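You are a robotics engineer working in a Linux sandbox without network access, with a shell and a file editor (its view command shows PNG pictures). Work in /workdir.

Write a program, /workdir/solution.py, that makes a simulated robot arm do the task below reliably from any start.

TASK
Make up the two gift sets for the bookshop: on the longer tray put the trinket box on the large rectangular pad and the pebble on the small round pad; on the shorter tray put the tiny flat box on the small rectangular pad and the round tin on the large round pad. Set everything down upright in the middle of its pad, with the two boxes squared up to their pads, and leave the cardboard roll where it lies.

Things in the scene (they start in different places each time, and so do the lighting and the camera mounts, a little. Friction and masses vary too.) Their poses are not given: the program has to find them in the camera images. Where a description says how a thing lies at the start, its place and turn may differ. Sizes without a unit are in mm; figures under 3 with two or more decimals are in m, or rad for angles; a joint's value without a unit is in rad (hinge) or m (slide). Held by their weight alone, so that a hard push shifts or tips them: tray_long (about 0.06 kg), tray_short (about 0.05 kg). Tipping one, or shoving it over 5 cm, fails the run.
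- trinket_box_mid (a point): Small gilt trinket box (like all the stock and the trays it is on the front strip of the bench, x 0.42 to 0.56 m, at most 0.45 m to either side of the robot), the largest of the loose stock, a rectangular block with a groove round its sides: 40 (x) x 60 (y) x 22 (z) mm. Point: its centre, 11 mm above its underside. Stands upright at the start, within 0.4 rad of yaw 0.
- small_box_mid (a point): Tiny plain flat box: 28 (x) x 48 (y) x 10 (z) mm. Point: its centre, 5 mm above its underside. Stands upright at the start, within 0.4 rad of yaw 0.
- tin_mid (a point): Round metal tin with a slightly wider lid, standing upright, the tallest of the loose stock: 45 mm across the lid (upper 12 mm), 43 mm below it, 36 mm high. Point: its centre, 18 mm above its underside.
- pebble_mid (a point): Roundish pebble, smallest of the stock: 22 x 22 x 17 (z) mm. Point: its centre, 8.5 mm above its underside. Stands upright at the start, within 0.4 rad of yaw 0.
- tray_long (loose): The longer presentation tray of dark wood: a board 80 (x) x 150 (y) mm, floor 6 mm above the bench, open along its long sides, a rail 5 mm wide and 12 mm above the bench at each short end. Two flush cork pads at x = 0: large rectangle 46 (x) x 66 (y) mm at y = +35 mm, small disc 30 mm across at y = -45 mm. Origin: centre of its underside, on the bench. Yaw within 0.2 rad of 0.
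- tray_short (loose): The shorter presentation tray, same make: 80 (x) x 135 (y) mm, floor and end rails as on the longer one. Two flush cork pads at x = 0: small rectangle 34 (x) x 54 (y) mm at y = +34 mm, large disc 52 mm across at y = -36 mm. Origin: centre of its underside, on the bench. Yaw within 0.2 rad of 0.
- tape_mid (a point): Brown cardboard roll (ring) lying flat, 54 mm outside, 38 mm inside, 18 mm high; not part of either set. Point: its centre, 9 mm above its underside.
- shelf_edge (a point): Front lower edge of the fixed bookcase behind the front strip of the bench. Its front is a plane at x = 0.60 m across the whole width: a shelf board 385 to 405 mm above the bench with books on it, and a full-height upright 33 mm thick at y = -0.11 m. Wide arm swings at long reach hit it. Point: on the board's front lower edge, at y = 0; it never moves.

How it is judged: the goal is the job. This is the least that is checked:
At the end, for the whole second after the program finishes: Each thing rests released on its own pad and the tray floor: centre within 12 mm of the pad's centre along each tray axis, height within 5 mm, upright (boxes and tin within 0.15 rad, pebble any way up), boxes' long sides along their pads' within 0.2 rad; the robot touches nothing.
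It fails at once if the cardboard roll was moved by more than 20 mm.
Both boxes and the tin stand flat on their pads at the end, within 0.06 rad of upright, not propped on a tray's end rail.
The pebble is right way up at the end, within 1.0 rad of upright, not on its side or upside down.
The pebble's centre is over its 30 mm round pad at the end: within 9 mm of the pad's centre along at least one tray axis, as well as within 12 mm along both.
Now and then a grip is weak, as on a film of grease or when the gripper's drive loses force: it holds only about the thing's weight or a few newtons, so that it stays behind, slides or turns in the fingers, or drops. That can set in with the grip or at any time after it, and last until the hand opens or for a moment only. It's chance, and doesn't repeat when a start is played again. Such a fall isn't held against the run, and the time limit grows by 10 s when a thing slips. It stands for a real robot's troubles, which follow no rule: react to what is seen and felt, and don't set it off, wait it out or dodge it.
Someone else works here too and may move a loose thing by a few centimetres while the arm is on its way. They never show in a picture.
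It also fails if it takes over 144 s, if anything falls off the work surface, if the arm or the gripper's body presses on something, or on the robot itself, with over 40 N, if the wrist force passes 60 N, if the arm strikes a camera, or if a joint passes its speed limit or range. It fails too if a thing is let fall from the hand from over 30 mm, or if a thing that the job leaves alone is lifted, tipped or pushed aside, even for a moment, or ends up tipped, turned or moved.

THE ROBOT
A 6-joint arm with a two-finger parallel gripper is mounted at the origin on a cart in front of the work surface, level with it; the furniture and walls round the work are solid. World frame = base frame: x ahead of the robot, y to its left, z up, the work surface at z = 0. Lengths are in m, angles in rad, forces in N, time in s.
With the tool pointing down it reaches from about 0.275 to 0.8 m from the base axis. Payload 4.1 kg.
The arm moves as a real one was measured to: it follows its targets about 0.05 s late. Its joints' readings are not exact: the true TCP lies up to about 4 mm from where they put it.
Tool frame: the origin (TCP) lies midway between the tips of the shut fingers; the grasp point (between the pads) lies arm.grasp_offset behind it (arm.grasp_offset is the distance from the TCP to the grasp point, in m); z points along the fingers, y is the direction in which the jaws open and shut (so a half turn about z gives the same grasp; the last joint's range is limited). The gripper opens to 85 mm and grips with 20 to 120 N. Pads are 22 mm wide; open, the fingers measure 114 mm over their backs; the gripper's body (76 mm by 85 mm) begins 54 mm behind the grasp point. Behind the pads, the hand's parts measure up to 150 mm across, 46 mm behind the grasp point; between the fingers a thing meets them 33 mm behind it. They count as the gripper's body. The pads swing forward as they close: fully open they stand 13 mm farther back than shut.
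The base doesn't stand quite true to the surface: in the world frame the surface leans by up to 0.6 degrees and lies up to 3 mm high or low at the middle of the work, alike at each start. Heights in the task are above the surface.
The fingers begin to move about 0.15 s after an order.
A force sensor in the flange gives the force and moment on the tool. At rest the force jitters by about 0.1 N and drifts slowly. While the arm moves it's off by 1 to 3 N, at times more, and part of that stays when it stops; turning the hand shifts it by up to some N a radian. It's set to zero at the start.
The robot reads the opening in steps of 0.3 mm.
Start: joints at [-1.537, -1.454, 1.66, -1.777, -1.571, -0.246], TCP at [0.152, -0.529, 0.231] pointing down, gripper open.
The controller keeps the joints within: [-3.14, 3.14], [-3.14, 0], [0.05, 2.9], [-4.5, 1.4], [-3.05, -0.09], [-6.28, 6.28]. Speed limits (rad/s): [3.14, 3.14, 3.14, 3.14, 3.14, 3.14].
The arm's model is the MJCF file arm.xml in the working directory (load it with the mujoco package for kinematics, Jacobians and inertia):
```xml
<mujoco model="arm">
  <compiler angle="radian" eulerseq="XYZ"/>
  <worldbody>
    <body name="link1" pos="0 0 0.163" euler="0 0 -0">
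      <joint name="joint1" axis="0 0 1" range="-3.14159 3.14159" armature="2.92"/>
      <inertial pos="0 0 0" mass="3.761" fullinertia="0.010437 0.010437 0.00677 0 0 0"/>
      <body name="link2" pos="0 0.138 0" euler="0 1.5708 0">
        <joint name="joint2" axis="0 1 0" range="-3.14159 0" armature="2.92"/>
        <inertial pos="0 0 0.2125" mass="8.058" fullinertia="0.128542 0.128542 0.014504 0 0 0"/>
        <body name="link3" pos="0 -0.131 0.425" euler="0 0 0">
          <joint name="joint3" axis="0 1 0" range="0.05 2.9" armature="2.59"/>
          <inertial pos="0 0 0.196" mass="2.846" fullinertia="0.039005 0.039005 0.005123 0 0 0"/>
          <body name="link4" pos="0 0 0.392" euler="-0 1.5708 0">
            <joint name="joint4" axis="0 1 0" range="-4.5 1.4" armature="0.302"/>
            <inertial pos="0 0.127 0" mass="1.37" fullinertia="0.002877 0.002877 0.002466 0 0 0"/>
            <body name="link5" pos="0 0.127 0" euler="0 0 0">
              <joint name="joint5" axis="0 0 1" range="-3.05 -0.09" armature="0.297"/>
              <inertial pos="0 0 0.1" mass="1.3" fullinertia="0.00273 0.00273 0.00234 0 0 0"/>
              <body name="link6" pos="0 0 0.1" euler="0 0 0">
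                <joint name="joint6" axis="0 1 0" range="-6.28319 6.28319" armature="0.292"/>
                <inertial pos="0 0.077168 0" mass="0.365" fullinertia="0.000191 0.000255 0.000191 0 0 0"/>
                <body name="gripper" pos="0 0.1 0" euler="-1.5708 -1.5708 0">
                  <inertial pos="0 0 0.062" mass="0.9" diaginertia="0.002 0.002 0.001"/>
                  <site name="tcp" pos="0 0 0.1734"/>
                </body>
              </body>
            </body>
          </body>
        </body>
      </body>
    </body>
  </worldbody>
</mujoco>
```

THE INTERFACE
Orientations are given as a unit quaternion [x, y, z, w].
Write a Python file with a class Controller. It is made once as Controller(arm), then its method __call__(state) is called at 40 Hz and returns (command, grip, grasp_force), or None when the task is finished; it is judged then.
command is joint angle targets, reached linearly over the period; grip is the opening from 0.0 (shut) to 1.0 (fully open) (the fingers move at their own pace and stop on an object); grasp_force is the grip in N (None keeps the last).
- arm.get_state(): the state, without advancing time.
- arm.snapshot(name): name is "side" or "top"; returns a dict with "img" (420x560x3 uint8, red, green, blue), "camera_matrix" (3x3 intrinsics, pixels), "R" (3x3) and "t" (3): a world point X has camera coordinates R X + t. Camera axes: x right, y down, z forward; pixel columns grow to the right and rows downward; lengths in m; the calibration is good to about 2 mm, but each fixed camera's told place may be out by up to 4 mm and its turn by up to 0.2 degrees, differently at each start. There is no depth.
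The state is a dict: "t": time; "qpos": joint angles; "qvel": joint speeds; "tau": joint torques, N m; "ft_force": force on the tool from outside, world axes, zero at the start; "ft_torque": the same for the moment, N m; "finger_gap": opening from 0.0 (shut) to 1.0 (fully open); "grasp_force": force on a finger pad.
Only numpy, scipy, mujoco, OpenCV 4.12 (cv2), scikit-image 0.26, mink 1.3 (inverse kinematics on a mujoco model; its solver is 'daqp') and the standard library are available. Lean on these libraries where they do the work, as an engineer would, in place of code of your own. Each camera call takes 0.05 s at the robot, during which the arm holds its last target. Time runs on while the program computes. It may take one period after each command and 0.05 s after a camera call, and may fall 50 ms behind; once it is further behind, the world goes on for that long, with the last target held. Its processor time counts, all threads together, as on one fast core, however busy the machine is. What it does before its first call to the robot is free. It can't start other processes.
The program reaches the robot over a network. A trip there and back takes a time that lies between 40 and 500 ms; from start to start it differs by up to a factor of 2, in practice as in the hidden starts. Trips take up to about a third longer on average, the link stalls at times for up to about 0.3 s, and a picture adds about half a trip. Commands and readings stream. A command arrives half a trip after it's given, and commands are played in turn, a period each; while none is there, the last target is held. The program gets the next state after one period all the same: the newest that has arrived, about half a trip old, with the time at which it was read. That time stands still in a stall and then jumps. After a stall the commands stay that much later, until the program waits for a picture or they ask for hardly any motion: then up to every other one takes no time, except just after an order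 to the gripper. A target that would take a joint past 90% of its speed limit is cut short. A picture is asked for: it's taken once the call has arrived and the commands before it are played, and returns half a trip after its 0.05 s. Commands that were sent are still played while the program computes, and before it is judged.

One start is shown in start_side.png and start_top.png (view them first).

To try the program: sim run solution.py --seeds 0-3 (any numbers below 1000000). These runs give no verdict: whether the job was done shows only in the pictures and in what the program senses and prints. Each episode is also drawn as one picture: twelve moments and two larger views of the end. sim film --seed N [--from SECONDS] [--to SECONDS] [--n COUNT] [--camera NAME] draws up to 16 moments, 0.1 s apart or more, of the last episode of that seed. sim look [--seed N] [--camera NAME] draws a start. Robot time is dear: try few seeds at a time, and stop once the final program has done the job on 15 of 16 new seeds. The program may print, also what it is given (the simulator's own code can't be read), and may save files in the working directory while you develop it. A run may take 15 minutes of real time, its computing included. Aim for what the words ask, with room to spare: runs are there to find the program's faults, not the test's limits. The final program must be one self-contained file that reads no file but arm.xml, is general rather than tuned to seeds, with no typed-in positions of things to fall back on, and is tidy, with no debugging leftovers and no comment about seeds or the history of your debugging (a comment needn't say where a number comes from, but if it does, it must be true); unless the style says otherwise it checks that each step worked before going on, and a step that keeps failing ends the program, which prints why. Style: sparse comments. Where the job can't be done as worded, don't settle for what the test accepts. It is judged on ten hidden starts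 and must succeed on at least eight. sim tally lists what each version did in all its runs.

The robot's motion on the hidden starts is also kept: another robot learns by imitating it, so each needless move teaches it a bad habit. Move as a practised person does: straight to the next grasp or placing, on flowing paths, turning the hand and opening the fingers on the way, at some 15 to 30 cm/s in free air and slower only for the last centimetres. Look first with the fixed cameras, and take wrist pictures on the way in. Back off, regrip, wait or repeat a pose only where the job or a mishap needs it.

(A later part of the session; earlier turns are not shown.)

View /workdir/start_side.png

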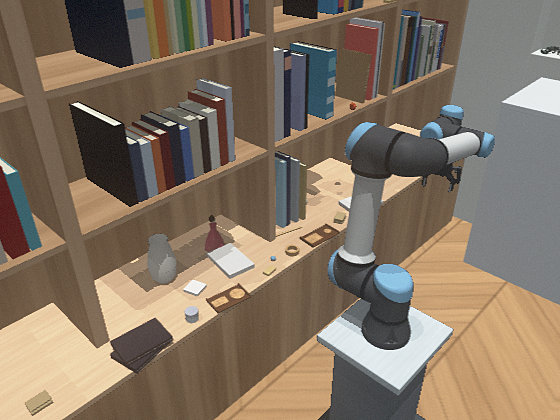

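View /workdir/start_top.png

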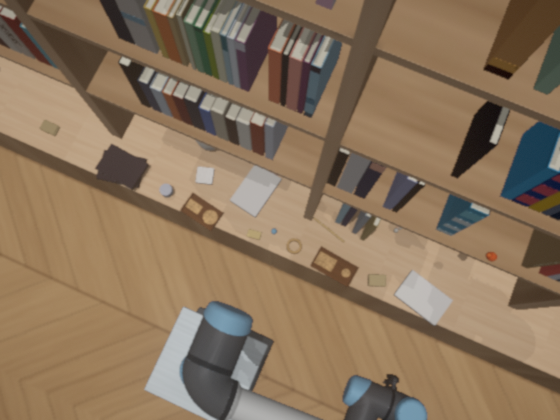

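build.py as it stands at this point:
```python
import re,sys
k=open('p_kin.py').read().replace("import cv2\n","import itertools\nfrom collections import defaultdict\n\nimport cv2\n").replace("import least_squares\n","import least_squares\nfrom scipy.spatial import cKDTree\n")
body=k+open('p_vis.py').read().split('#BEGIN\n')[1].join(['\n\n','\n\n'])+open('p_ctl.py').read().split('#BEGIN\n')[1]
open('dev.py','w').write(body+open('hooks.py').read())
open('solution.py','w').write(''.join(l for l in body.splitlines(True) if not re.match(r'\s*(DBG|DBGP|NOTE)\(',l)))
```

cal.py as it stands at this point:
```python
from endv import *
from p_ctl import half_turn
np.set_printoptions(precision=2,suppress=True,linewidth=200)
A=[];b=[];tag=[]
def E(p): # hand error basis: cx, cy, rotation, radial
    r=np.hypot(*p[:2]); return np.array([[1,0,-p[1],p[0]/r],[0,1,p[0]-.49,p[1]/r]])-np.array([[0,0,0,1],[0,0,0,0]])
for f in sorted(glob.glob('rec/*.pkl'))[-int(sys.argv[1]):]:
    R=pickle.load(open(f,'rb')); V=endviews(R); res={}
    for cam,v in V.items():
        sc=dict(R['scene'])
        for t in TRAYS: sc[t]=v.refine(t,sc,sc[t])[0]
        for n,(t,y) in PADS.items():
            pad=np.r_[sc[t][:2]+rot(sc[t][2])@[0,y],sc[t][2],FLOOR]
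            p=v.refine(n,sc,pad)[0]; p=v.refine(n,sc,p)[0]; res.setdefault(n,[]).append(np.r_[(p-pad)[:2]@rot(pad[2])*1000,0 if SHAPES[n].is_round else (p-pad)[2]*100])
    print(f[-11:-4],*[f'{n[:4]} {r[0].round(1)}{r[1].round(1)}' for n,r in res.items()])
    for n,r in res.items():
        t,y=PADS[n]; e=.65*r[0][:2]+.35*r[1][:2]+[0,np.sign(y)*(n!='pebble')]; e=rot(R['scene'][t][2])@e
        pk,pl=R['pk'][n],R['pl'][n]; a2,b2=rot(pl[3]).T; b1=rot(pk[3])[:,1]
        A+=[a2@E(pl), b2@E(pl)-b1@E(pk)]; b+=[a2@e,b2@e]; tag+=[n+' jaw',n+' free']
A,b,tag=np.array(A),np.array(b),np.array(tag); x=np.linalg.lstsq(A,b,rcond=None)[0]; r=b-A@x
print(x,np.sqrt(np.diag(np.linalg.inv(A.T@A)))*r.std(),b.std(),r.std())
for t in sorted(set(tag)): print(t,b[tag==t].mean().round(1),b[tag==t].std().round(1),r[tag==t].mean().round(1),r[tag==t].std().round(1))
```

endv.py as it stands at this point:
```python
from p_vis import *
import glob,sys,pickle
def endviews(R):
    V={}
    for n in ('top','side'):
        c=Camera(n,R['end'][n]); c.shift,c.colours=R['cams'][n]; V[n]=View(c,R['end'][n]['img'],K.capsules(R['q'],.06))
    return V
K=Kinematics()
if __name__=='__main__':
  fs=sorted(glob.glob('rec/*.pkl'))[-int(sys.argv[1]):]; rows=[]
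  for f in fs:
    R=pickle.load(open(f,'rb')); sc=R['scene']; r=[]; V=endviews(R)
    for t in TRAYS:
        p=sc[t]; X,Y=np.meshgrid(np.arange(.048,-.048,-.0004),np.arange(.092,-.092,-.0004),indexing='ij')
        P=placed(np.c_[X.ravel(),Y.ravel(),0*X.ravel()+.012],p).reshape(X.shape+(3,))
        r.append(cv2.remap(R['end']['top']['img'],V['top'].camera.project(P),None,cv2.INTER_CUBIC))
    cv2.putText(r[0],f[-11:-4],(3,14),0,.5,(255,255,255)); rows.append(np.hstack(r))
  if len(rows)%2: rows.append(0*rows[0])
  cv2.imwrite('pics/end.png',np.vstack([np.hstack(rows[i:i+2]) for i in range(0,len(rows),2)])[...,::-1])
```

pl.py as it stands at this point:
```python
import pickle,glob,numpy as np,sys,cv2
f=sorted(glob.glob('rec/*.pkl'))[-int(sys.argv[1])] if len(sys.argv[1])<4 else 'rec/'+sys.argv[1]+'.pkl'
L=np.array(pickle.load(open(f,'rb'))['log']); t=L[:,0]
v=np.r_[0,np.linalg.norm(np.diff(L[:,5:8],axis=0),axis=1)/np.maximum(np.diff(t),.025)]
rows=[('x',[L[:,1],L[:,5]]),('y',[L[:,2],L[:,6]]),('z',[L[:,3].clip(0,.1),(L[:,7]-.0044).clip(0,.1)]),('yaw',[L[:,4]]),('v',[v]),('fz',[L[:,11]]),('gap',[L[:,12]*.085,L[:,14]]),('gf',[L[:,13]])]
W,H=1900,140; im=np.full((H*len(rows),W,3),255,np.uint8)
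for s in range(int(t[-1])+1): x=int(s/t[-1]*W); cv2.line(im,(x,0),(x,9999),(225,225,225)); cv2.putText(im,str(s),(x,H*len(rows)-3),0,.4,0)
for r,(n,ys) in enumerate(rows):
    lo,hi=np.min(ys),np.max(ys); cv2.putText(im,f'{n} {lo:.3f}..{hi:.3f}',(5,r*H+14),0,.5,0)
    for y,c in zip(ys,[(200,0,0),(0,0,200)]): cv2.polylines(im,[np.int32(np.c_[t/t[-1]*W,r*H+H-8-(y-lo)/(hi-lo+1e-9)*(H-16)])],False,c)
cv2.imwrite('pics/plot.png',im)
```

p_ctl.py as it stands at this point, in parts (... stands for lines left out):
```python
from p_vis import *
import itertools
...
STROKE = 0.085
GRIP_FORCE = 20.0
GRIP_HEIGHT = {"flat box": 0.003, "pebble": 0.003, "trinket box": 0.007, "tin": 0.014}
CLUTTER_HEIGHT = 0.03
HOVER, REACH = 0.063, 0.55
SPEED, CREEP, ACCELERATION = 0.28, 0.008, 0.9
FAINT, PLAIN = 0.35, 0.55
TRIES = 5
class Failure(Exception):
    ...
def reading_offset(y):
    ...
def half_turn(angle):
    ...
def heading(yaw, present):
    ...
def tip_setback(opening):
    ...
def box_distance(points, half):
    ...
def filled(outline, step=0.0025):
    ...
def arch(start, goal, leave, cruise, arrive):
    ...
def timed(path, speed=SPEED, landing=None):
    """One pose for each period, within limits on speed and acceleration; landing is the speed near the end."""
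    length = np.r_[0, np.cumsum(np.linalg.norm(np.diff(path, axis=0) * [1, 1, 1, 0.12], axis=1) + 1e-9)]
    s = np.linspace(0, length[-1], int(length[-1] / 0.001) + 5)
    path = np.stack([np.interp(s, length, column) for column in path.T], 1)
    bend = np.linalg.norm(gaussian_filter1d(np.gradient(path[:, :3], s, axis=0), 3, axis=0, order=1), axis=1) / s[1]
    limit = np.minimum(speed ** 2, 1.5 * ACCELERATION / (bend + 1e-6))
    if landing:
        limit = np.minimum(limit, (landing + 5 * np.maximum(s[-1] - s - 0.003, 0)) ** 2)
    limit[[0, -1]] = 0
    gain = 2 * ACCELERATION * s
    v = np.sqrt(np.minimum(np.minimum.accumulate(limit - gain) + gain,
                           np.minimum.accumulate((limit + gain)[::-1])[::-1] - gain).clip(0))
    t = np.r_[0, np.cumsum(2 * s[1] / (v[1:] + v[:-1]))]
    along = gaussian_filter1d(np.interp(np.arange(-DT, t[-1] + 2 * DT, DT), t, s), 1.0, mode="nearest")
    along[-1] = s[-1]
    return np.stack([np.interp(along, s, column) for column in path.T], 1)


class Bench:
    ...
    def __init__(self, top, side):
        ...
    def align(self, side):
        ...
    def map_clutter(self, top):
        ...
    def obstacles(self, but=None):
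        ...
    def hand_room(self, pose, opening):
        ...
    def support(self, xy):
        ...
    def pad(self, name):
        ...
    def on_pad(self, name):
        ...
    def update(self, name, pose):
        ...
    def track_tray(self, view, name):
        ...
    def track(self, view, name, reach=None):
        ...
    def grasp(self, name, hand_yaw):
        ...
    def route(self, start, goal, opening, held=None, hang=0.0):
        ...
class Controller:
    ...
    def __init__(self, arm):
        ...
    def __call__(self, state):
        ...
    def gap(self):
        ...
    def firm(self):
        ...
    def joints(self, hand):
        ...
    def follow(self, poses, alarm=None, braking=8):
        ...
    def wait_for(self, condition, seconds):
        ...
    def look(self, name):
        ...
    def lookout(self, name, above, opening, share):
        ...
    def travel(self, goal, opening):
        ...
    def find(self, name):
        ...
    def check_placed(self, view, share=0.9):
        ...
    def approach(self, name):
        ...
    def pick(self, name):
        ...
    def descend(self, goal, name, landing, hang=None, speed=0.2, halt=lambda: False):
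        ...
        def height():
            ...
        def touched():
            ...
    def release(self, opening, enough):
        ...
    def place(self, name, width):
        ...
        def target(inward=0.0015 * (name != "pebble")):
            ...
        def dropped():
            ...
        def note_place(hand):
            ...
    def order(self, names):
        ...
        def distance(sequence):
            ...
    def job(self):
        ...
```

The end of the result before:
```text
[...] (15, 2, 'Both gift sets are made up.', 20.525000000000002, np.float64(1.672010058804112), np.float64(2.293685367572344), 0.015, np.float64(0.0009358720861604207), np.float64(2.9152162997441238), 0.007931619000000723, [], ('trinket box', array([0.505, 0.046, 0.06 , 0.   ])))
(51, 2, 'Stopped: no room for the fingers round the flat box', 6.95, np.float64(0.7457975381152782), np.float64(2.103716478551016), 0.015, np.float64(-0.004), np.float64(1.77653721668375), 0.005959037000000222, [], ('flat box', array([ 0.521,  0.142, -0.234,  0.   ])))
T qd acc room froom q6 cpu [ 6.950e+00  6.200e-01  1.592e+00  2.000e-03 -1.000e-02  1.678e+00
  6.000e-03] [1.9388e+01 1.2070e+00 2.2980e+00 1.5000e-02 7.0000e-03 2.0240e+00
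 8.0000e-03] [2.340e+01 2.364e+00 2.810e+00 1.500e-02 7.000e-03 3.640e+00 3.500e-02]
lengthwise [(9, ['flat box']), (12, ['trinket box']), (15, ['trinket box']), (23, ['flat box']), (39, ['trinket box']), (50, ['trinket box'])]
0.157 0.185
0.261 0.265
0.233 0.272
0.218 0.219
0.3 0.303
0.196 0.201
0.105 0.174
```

```bash
cd /workdir; sed -i 's/\[1, 1, 1, 0.12\]/[1, 1, 1, 0.16]/' p_ctl.py; python build.py; mv rec/* oldrec/; sim run dev.py --seeds 3,6,9,10,23,44,50,63 | grep -v drawn; python cal.py 8; python endv.py 8
```

View /workdir/pics/end.png

```text
seed 3: ran (29.37 s, 0.41 s of it while the program computed)
  peaks (forces smoothed over 0.04 s; joint_speed as a share of its limit): {'wrist_N': 3.29, 'joint_speed': 0.25}; upsets: ['trinket_box was moved 25 mm at 10.4 s']
  printed:
    2.6 pick pebble [ 475 -377    3   29] 46 top [ 385 -407   66   29] 7
    5.2 place pebble [ 477 -301    9   29] side [ 477 -301   33   29] False
       side tin score 0.85 vis 1.00 d [-2.5  2.8  0. ]
    7.8 pick tin [ 502 -114   11 -129] 68 side [ 502 -114   74 -129] 7
       PLACED pebble top [-0.2  0.1 -2.9] True
    11.0 place tin [ 471  214   18 -129] side [ 471  214   41 -129] False
    13.6 pick flat box [ 489   12    2 -291] 52 side [ 489   12   65 -291] 7
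       PLACED tin top [ 0.6  2.3 12.9] True
    16.6 place flat box [ 480  280    9 -129] side [ 480  280   54 -129] False
       side trinket box score 0.81 vis 1.00 d [-13.1  22.5  -4. ]
    19.3 pick trinket box [478 448   5 -28] 64 side [491 425  68  12] 7
    24.0 place trinket box [ 475 -222   11   29] side [ 475 -222   35   29] False
       PLACED trinket box side [-0.3 -4.4  5.3] True
       PLACED flat box side [-1.  -1.8  1.1] True
    Both gift sets are made up.
    done at 25.7
    rec 1799215517.954
seed 6: ran (33.32 s, 0.29 s of it while the program computed)
  peaks (forces smoothed over 0.04 s; joint_speed as a share of its limit): {'wrist_N': 4.28, 'joint_speed': 0.56}
  printed:
    2.7 pick pebble [ 531 -432    3  -57] 46 top [ 441 -462   66  -57] 7
    8.3 place pebble [482 207   9 -57] side [482 207  33 -57] False
    10.9 pick tin [489  94  11 716] 68 side [489  94  74 716] 7
    14.6 place tin [ 503 -318   18  -70] side [ 503 -318   41  -70] False
    17.9 pick trinket box [ 474    8    5 -393] 64 side [ 474    8   68 -393] 7
       PLACED tin top [0.5 0.1 7. ] True
       PLACED pebble top [-0.9  1.   5.7] True
    21.0 place trinket box [486 286  11 -57] side [486 286  35 -57] False
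    23.3 pick flat box [ 517  396    2 -421] 52 side [ 517  396   65 -421] 7
    27.7 place flat box [ 507 -251    9  -70] side [ 507 -251   54  -70] False
       PLACED flat box side [-2.2 -0.9  5.1] True
       PLACED trinket box side [-0.6  0.1 -0. ] True
    Both gift sets are made up.
    done at 29.6
    rec 1799215524.650
seed 9: ran (32.21 s, 0.35 s of it while the program computed)
  peaks (forces smoothed over 0.04 s; joint_speed as a share of its limit): {'wrist_N': 3.89, 'joint_speed': 0.56}; upsets: ['trinket_box was moved 22 mm at 5.7 s']
  printed:
    2.5 pick tin [ 516 -397   11  177] 68 top [ 426 -427   74  177] 7
    7.0 place tin [498 216  18 177] side [498 216  41 177] False
       side trinket box score 0.75 vis 0.99 d [-19.  -12.1  -3.2]
    9.4 pick trinket box [ 471   99    5 -424] 64 side [ 490  111   68 -391] 7
    12.5 place trinket box [ 485 -206   11  114] side [ 485 -206   35  114] False
    15.2 pick flat box [ 532 -101    1 1513] 72 side [ 532 -101   64 1513] 7
       PLACED tin top [  0.4   3.3 -17.7] True
    18.5 place flat box [ 486  282   10 1747] side [ 486  282   53 1747] False
    21.6 pick pebble [501 417   3 114] 46 side [501 417  66 114] 7
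       PLACED trinket box top [0.1 0.8 1.9] True
    27.1 place pebble [ 494 -284    9  114] side [ 494 -284   33  114] False
       PLACED pebble side [ -0.9   0.6 -11.4] True
       PLACED flat box side [-0.  -1.1  4. ] True
    Both gift sets are made up.
    done at 28.9
    rec 1799215526.236
seed 10: ran (29.57 s, 0.29 s of it while the program computed)
  peaks (forces smoothed over 0.04 s; joint_speed as a share of its limit): {'wrist_N': 3.39, 'joint_speed': 0.5}
  printed:
    3.7 pick tin [482  13  11 138] 68 side [482  13  74 138] 7
    6.8 place tin [ 489 -299   18  138] side [ 489 -299   41  138] False
    9.4 pick flat box [ 521 -133    2 -283] 52 side [ 521 -133   65 -283] 7
       PLACED tin top [  0.6  -0.2 -13.8] True
    11.9 place flat box [ 480 -233    9  138] side [ 480 -233   54  138] False
    15.2 pick pebble [ 476   96    3 -149] 46 side [ 476   96   66 -149] 7
       PLACED flat box top [-0.4 -0.1 -0.8] True
    17.6 place pebble [ 487  203    9 -149] side [ 487  203   33 -149] False
    20.2 pick trinket box [546 400   5  70] 64 side [546 400  68  70] 7
    22.7 place trinket box [ 498  280   11 -149] side [ 498  280   35 -149] False
       PLACED pebble side [-1.2  0.1 14.9] True
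       PLACED trinket box side [-2.2  0.4 -3.2] True
    Both gift sets are made up.
    done at 24.4
    rec 1799215517.111
seed 23: stopped at 11.69 s: the force at the wrist passed 60 N (11.69 s, 0.28 s of it while the program computed)
  peaks (forces smoothed over 0.04 s; joint_speed as a share of its limit): {'wrist_N': 60.83, 'joint_speed': 0.57}; upsets: ['trinket_box was moved 27 mm at 4.7 s']
  printed:
    2.4 pick tin [ 471 -409   11 -122] 68 top [ 381 -439   74 -122] 7
    5.1 place tin [ 483 -289   18 -122] side [ 483 -289   41 -122] True
    The grip on the tin gave way; it may hang lower, so feeling for the tray.
       side trinket box score 0.84 vis 1.00 d [21.1 15.7 -1. ]
    10.6 pick flat box [  540  -137     1 -1665] 66 side [  540  -137    64 -1665] 7
       PLACED tin top [ 2.9  5.1 12.2] True
    No firm hold on the flat box.
seed 44: ran (26.84 s, 0.35 s of it while the program computed)
  peaks (forces smoothed over 0.04 s; joint_speed as a share of its limit): {'wrist_N': 2.81, 'joint_speed': 0.53}
  printed:
    2.4 pick flat box [ 508 -383    2  200] 52 top [ 418 -413   65  200] 7
    5.3 place flat box [ 480 -210    9  -71] side [ 480 -210   32  -71] False
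    7.4 pick tin [ 540 -130   11 -595] 68 side [ 540 -130   74 -595] 7
    10.1 place tin [ 475 -277   18  -71] side [ 475 -277   41  -71] False
    12.6 pick trinket box [501 -52   5 202] 64 side [501 -52  68 202] 7
       PLACED tin top [0.5 0.7 7.1] True
       PLACED flat box top [-0.4 -0.7 -2.5] True
    15.7 place trinket box [470 281  11 180] side [470 281  35 180] False
    18.1 pick pebble [480 107   3 180] 46 side [480 107  66 180] 7
       PLACED trinket box top [-0.8 -1.7 -0.8] True
    20.5 place pebble [484 204   9 180] side [484 204  41 180] False
       PLACED pebble side [ -1.2  -0.7 -18. ] True
    Both gift sets are made up.
    done at 22.2
    rec 1799215561.443
seed 50: ran (35.73 s, 0.33 s of it while the program computed)
  peaks (forces smoothed over 0.04 s; joint_speed as a share of its limit): {'wrist_N': 8.78, 'joint_speed': 0.46}
  printed:
    2.6 pick flat box [ 517 -406    2  157] 52 top [ 427 -436   65  157] 7
    5.6 place flat box [ 478 -217    9   16] side [ 478 -217   32   16] False
    8.4 pick trinket box [ 530 -114    3 1410] 84 side [ 530 -114   66 1410] 7
    11.9 place trinket box [ 484  299    9 1768] side [ 484  299   33 1768] True
    The grip on the trinket box gave way; it may hang lower, so feeling for the tray.
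    17.5 pick pebble [474  87   3 197] 46 side [474  87  66 197] 7
       PLACED flat box top [0.8 0.5 1.2] True
       PLACED trinket box top [ 0.3 -1.3 -1. ] True
    20.1 place pebble [499 222   9 197] side [499 222  41 197] True
    The grip on the pebble gave way; it may hang lower, so feeling for the tray.
    26.2 pick tin [488 395  11  16] 68 side [488 395  74  16] 7
    30.6 place tin [ 479 -284   18   16] side [ 479 -284   41   16] False
       PLACED tin side [ 0.6 -0.8 -1.6] True
       PLACED pebble side [ -0.4   2.2 -19.7] True
    Both gift sets are made up.
    done at 32.4
    rec 1799215572.426
seed 63: ran (34.75 s, 0.4 s of it while the program computed)
  peaks (forces smoothed over 0.04 s; joint_speed as a share of its limit): {'wrist_N': 40.38, 'joint_speed': 0.27}; upsets: ['trinket_box was moved 30 mm at 1.9 s']
  printed:
       top trinket box score 0.61 vis 0.73 d [ -4.7 -29.5  -6.7]
    2.5 pick trinket box [ 466 -424    5 -256] 64 top [ 381 -424   68 -189] 7
    5.6 place trinket box [ 477 -230   11    0] side [ 477 -230   35    0] False
    8.2 pick pebble [523 -51   3   0] 46 side [523 -51  66   0] 7
       PLACED trinket box top [-0.1 -0.   1.3] True
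    11.4 place pebble [ 477 -309    9    0] side [ 477 -309   41    0] False
    14.1 pick flat box [ 480 -121    2  165] 52 side [ 480 -121   65  165] 7
       PLACED pebble top [0.5 0.3 0. ] True
    17.7 place flat box [487 304   9 -99] side [487 304  32 -99] True
    The grip on the flat box gave way; it may hang lower, so feeling for the tray.
    22.8 pick tin [483 128  11 -99] 68 side [483 128  74 -99] 7
       PLACED flat box top [-0.4 -0.3  4.1] True
    The tin slipped from the fingers.
    25.6 pick tin [484 127  11 -99] 68 side [483 128  74 -99] 7
    28.2 place tin [481 238  18 -99] side [481 238  41 -99] False
    The grip on the tin gave way; it may hang lower, so feeling for the tray.
       PLACED tin side [ 0.6 -0.6  9.9] True
    Both gift sets are made up.
    done at 29.6
    rec 1799215574.248
8 run
517.111 trin [-0.1 -0.1 -2. ][-1.   0.3 -3.7] pebb [0.1 0.1 0. ][-1.2  0.   0. ] flat [-0.3 -0.2 -1.2][-1.4 -0.5  0.5] tin [ 0.5 -0.2  0. ][0. 1. 0.]
517.954 trin [ 0.6 -2.1  3.2][-0.6  0.2  5.8] pebb [-0.1 -0.3  0. ][0.4 1.6 0. ] flat [ 1.  -0.1  0.2][-1.9 -1.3  1. ] tin [0.8 2.5 0. ][0.2 0.5 0. ]
524.650 trin [-0.3  0.3 -2.4][-1.6  0.6 -2.5] pebb [-0.6  1.1  0. ][-2.9  1.6  0. ] flat [-0.1 -0.6  0.2][-1.2  1.   8.6] tin [-0.2 -0.2  0. ][0.5 0.1 0. ]
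526.236 trin [0.2 0.7 2.5][-1.6  1.2  9. ] pebb [0.3 0.6 0. ][-0.4  1.1  0. ] flat [ 0.6  0.3 -1.2][-1.1  0.2  0.8] tin [ 0.4 -0.2  0. ][ 0.2 -1.   0. ]
561.443 trin [-0.8 -1.6 -0.1][-1.5 -1.2  0.5] pebb [-1.1  0.1  0. ][-1.5 -0.   0. ] flat [ 0.4 -0.9 -4.3][-3.  -0.9 -8.8] tin [0.9 0.5 0. ][-2.   0.4  0. ]
572.426 trin [ 0.5 -1.2 -0.9][-1.  -2.4  0.7] pebb [1.2 2.3 0. ][0.  1.6 0. ] flat [1.9 1.  0.7][-0.6 -0.3 -1.4] tin [1.7 2.1 0. ][0.6 0.9 0. ]
574.248 trin [-0.6 -2.3  0.9][-1.4  0.6  8. ] pebb [ 0.2 -0.2  0. ][0.1 1.5 0. ] flat [ 0.1 -1.3  1.1][-3.4  1.1 -2.8] tin [-0.3  0.4  0. ][-1.8  0.4  0. ]
[-0.3   0.34  0.79 -0.06] [0.15 0.49 0.54 0.24] 0.836979584516039 0.7793470335166715
flat box free 0.6 0.5 0.6 0.5
flat box jaw -0.1 0.9 0.1 0.7
pebble free 0.7 0.7 0.7 0.7
pebble jaw -0.3 0.7 -0.0 0.7
tin free -0.4 0.8 -0.4 0.8
tin jaw 0.2 0.6 0.5 0.6
trinket box free 0.5 0.9 0.4 0.9
trinket box jaw -0.6 0.4 -0.4 0.4
```

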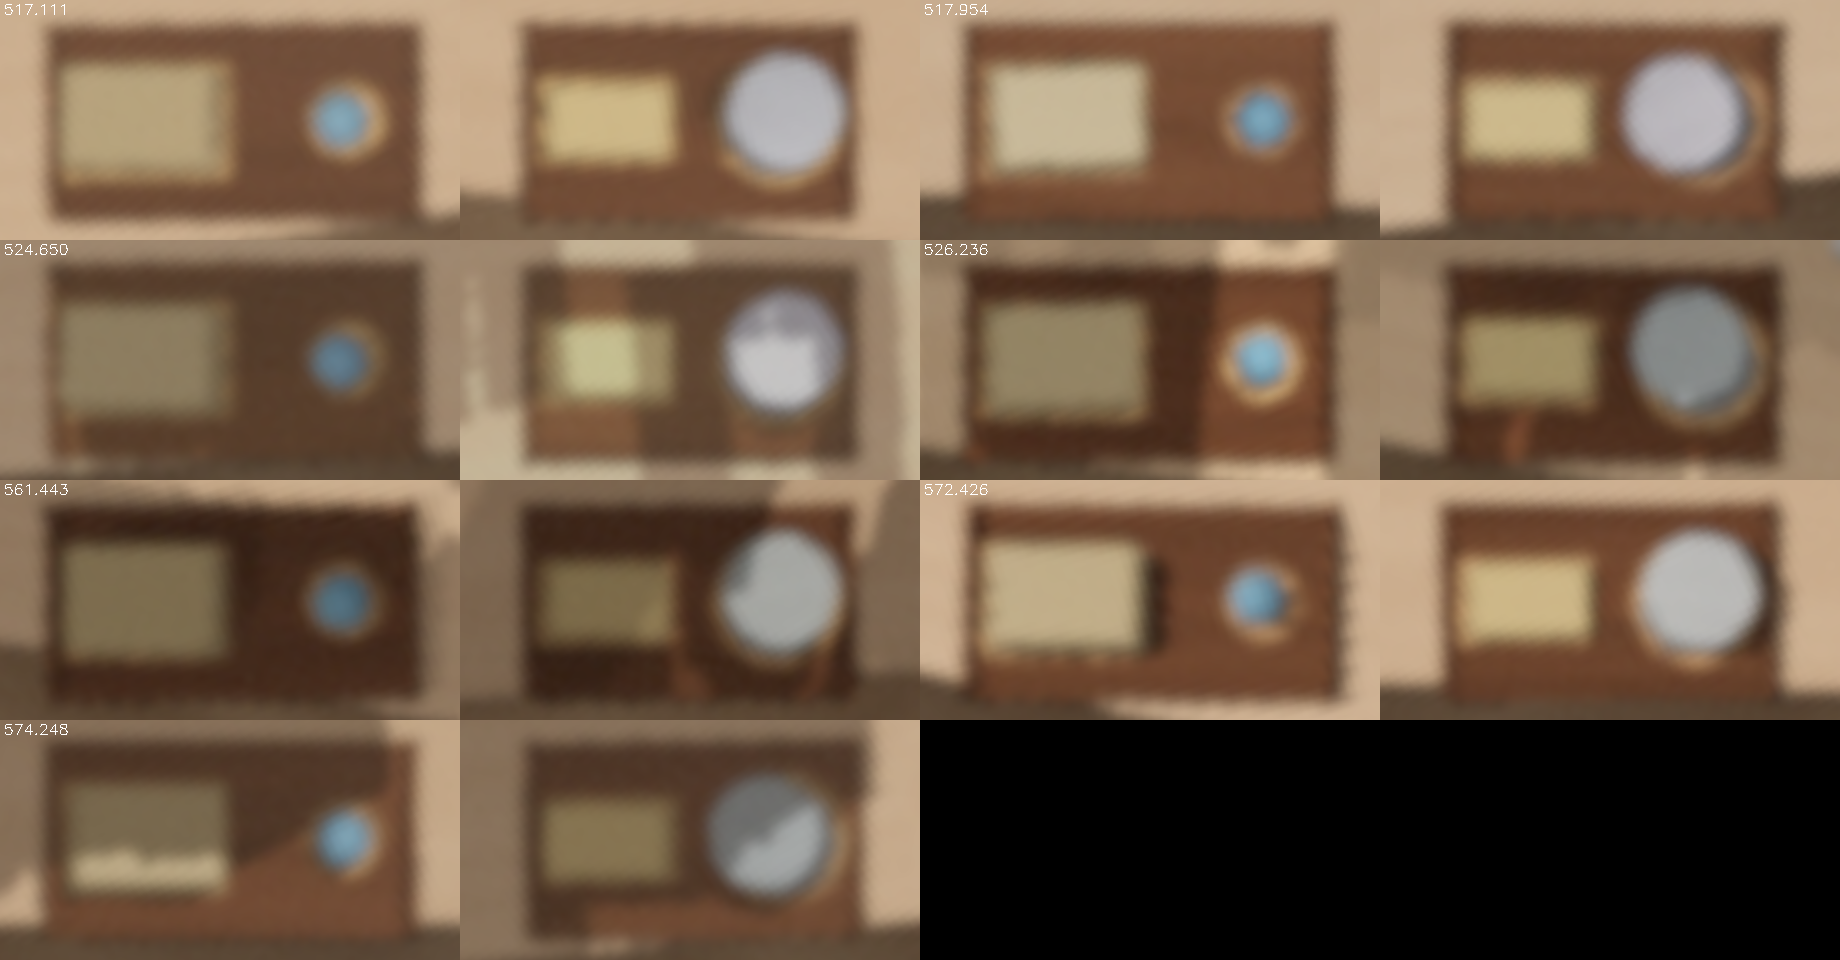

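```bash
cd /workdir; sim film --seed 23 --from 10.6 --to 11.7 --n 4 --camera side; python -c "
import pickle;print(pickle.load(open('out.pkl','rb'))[23][0])"; python pl.py 1799215574.248; ls -t pics | head -3
```

View /workdir/pics/plot.png

```text
picture: /workdir/pics/part_0_23.png
{'long tray': array([ 0.4913825 ,  0.25687127, -0.16952332,  0.        ]), 'short tray': array([ 0.48938783, -0.24585219, -0.12670462,  0.        ]), 'pebble': array([0.48841111, 0.09810032, 0.        , 0.        ]), 'tin': array([ 0.47245962, -0.40166857,  0.        ,  0.        ]), 'roll': array([0.49479132, 0.39845783, 0.        , 0.        ]), 'flat box': array([ 0.54236561, -0.12890703, -0.0938223 ,  0.        ]), 'trinket box': array([ 0.52532229, -0.03510324, -0.38041442,  0.        ])}
plot.png
part_0_23.png
end.png
```

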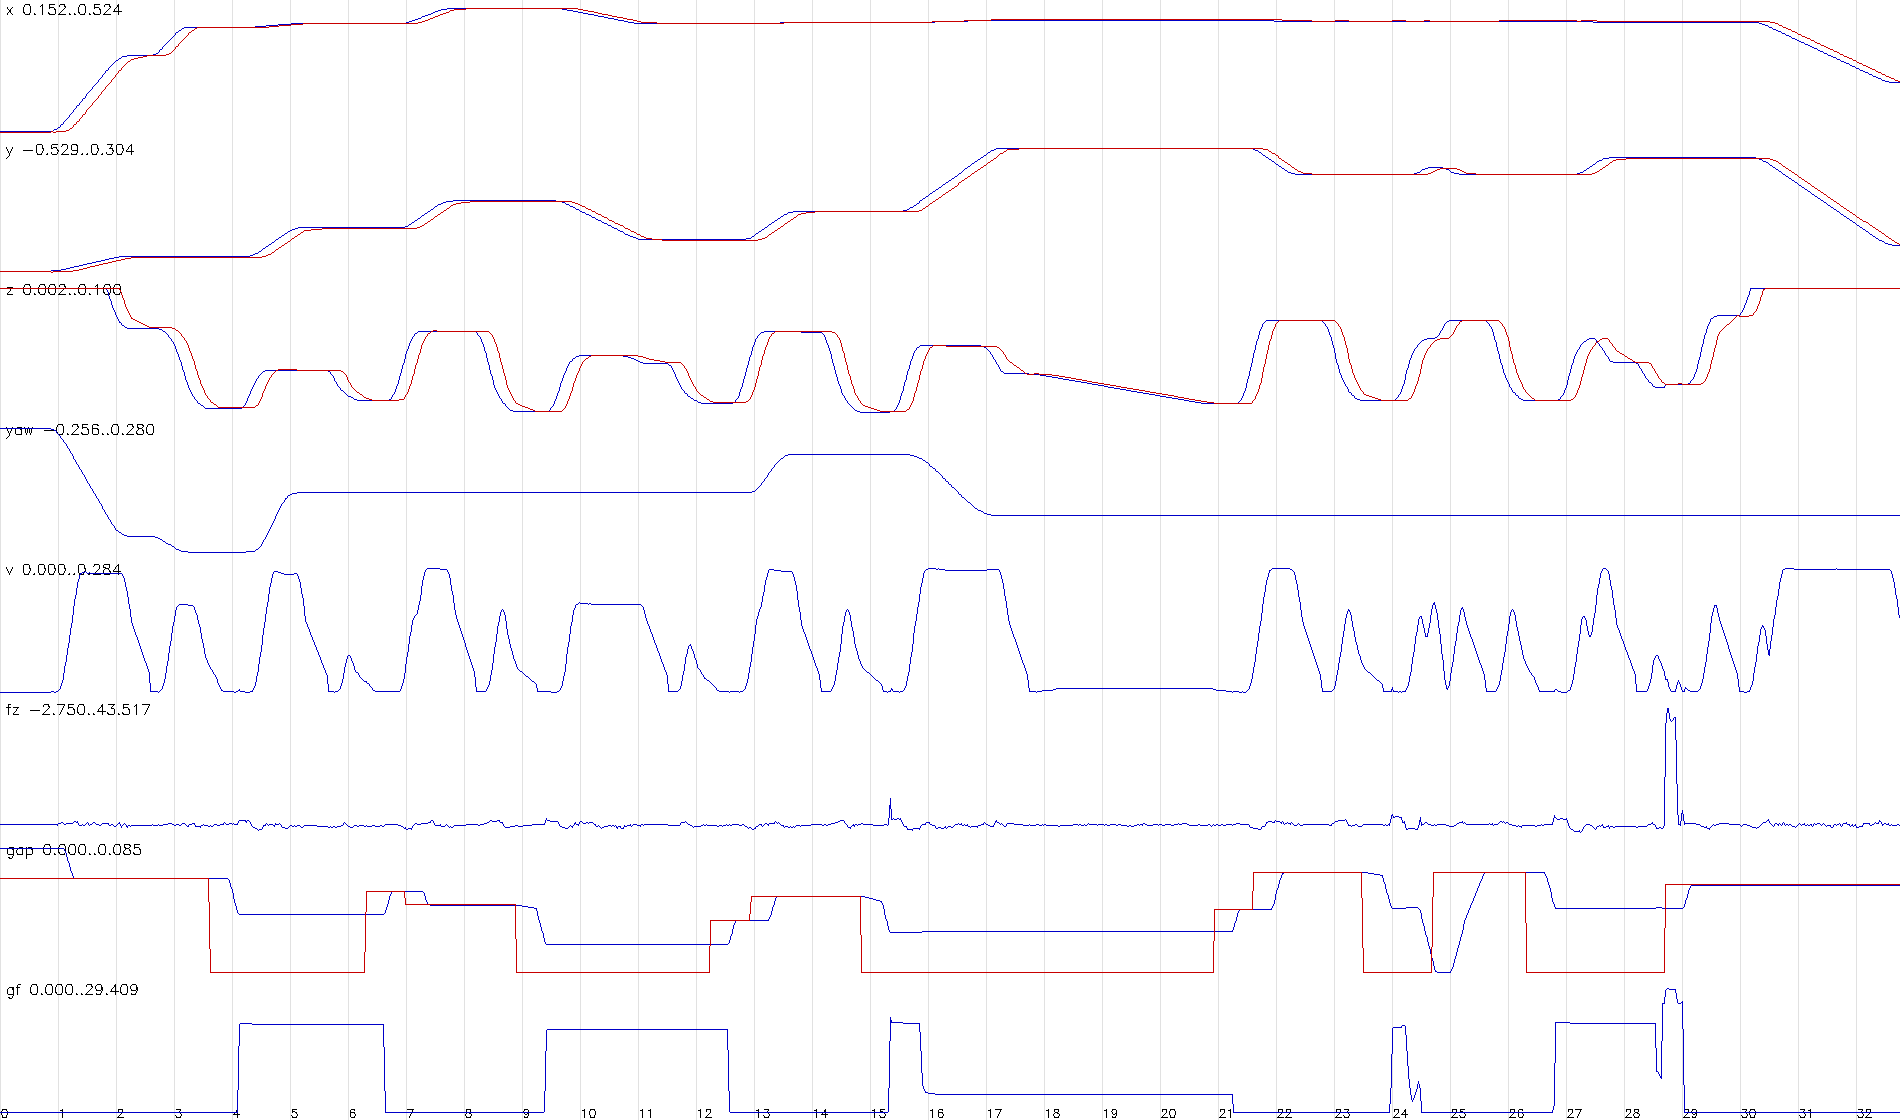

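View /workdir/pics/part_0_23.png

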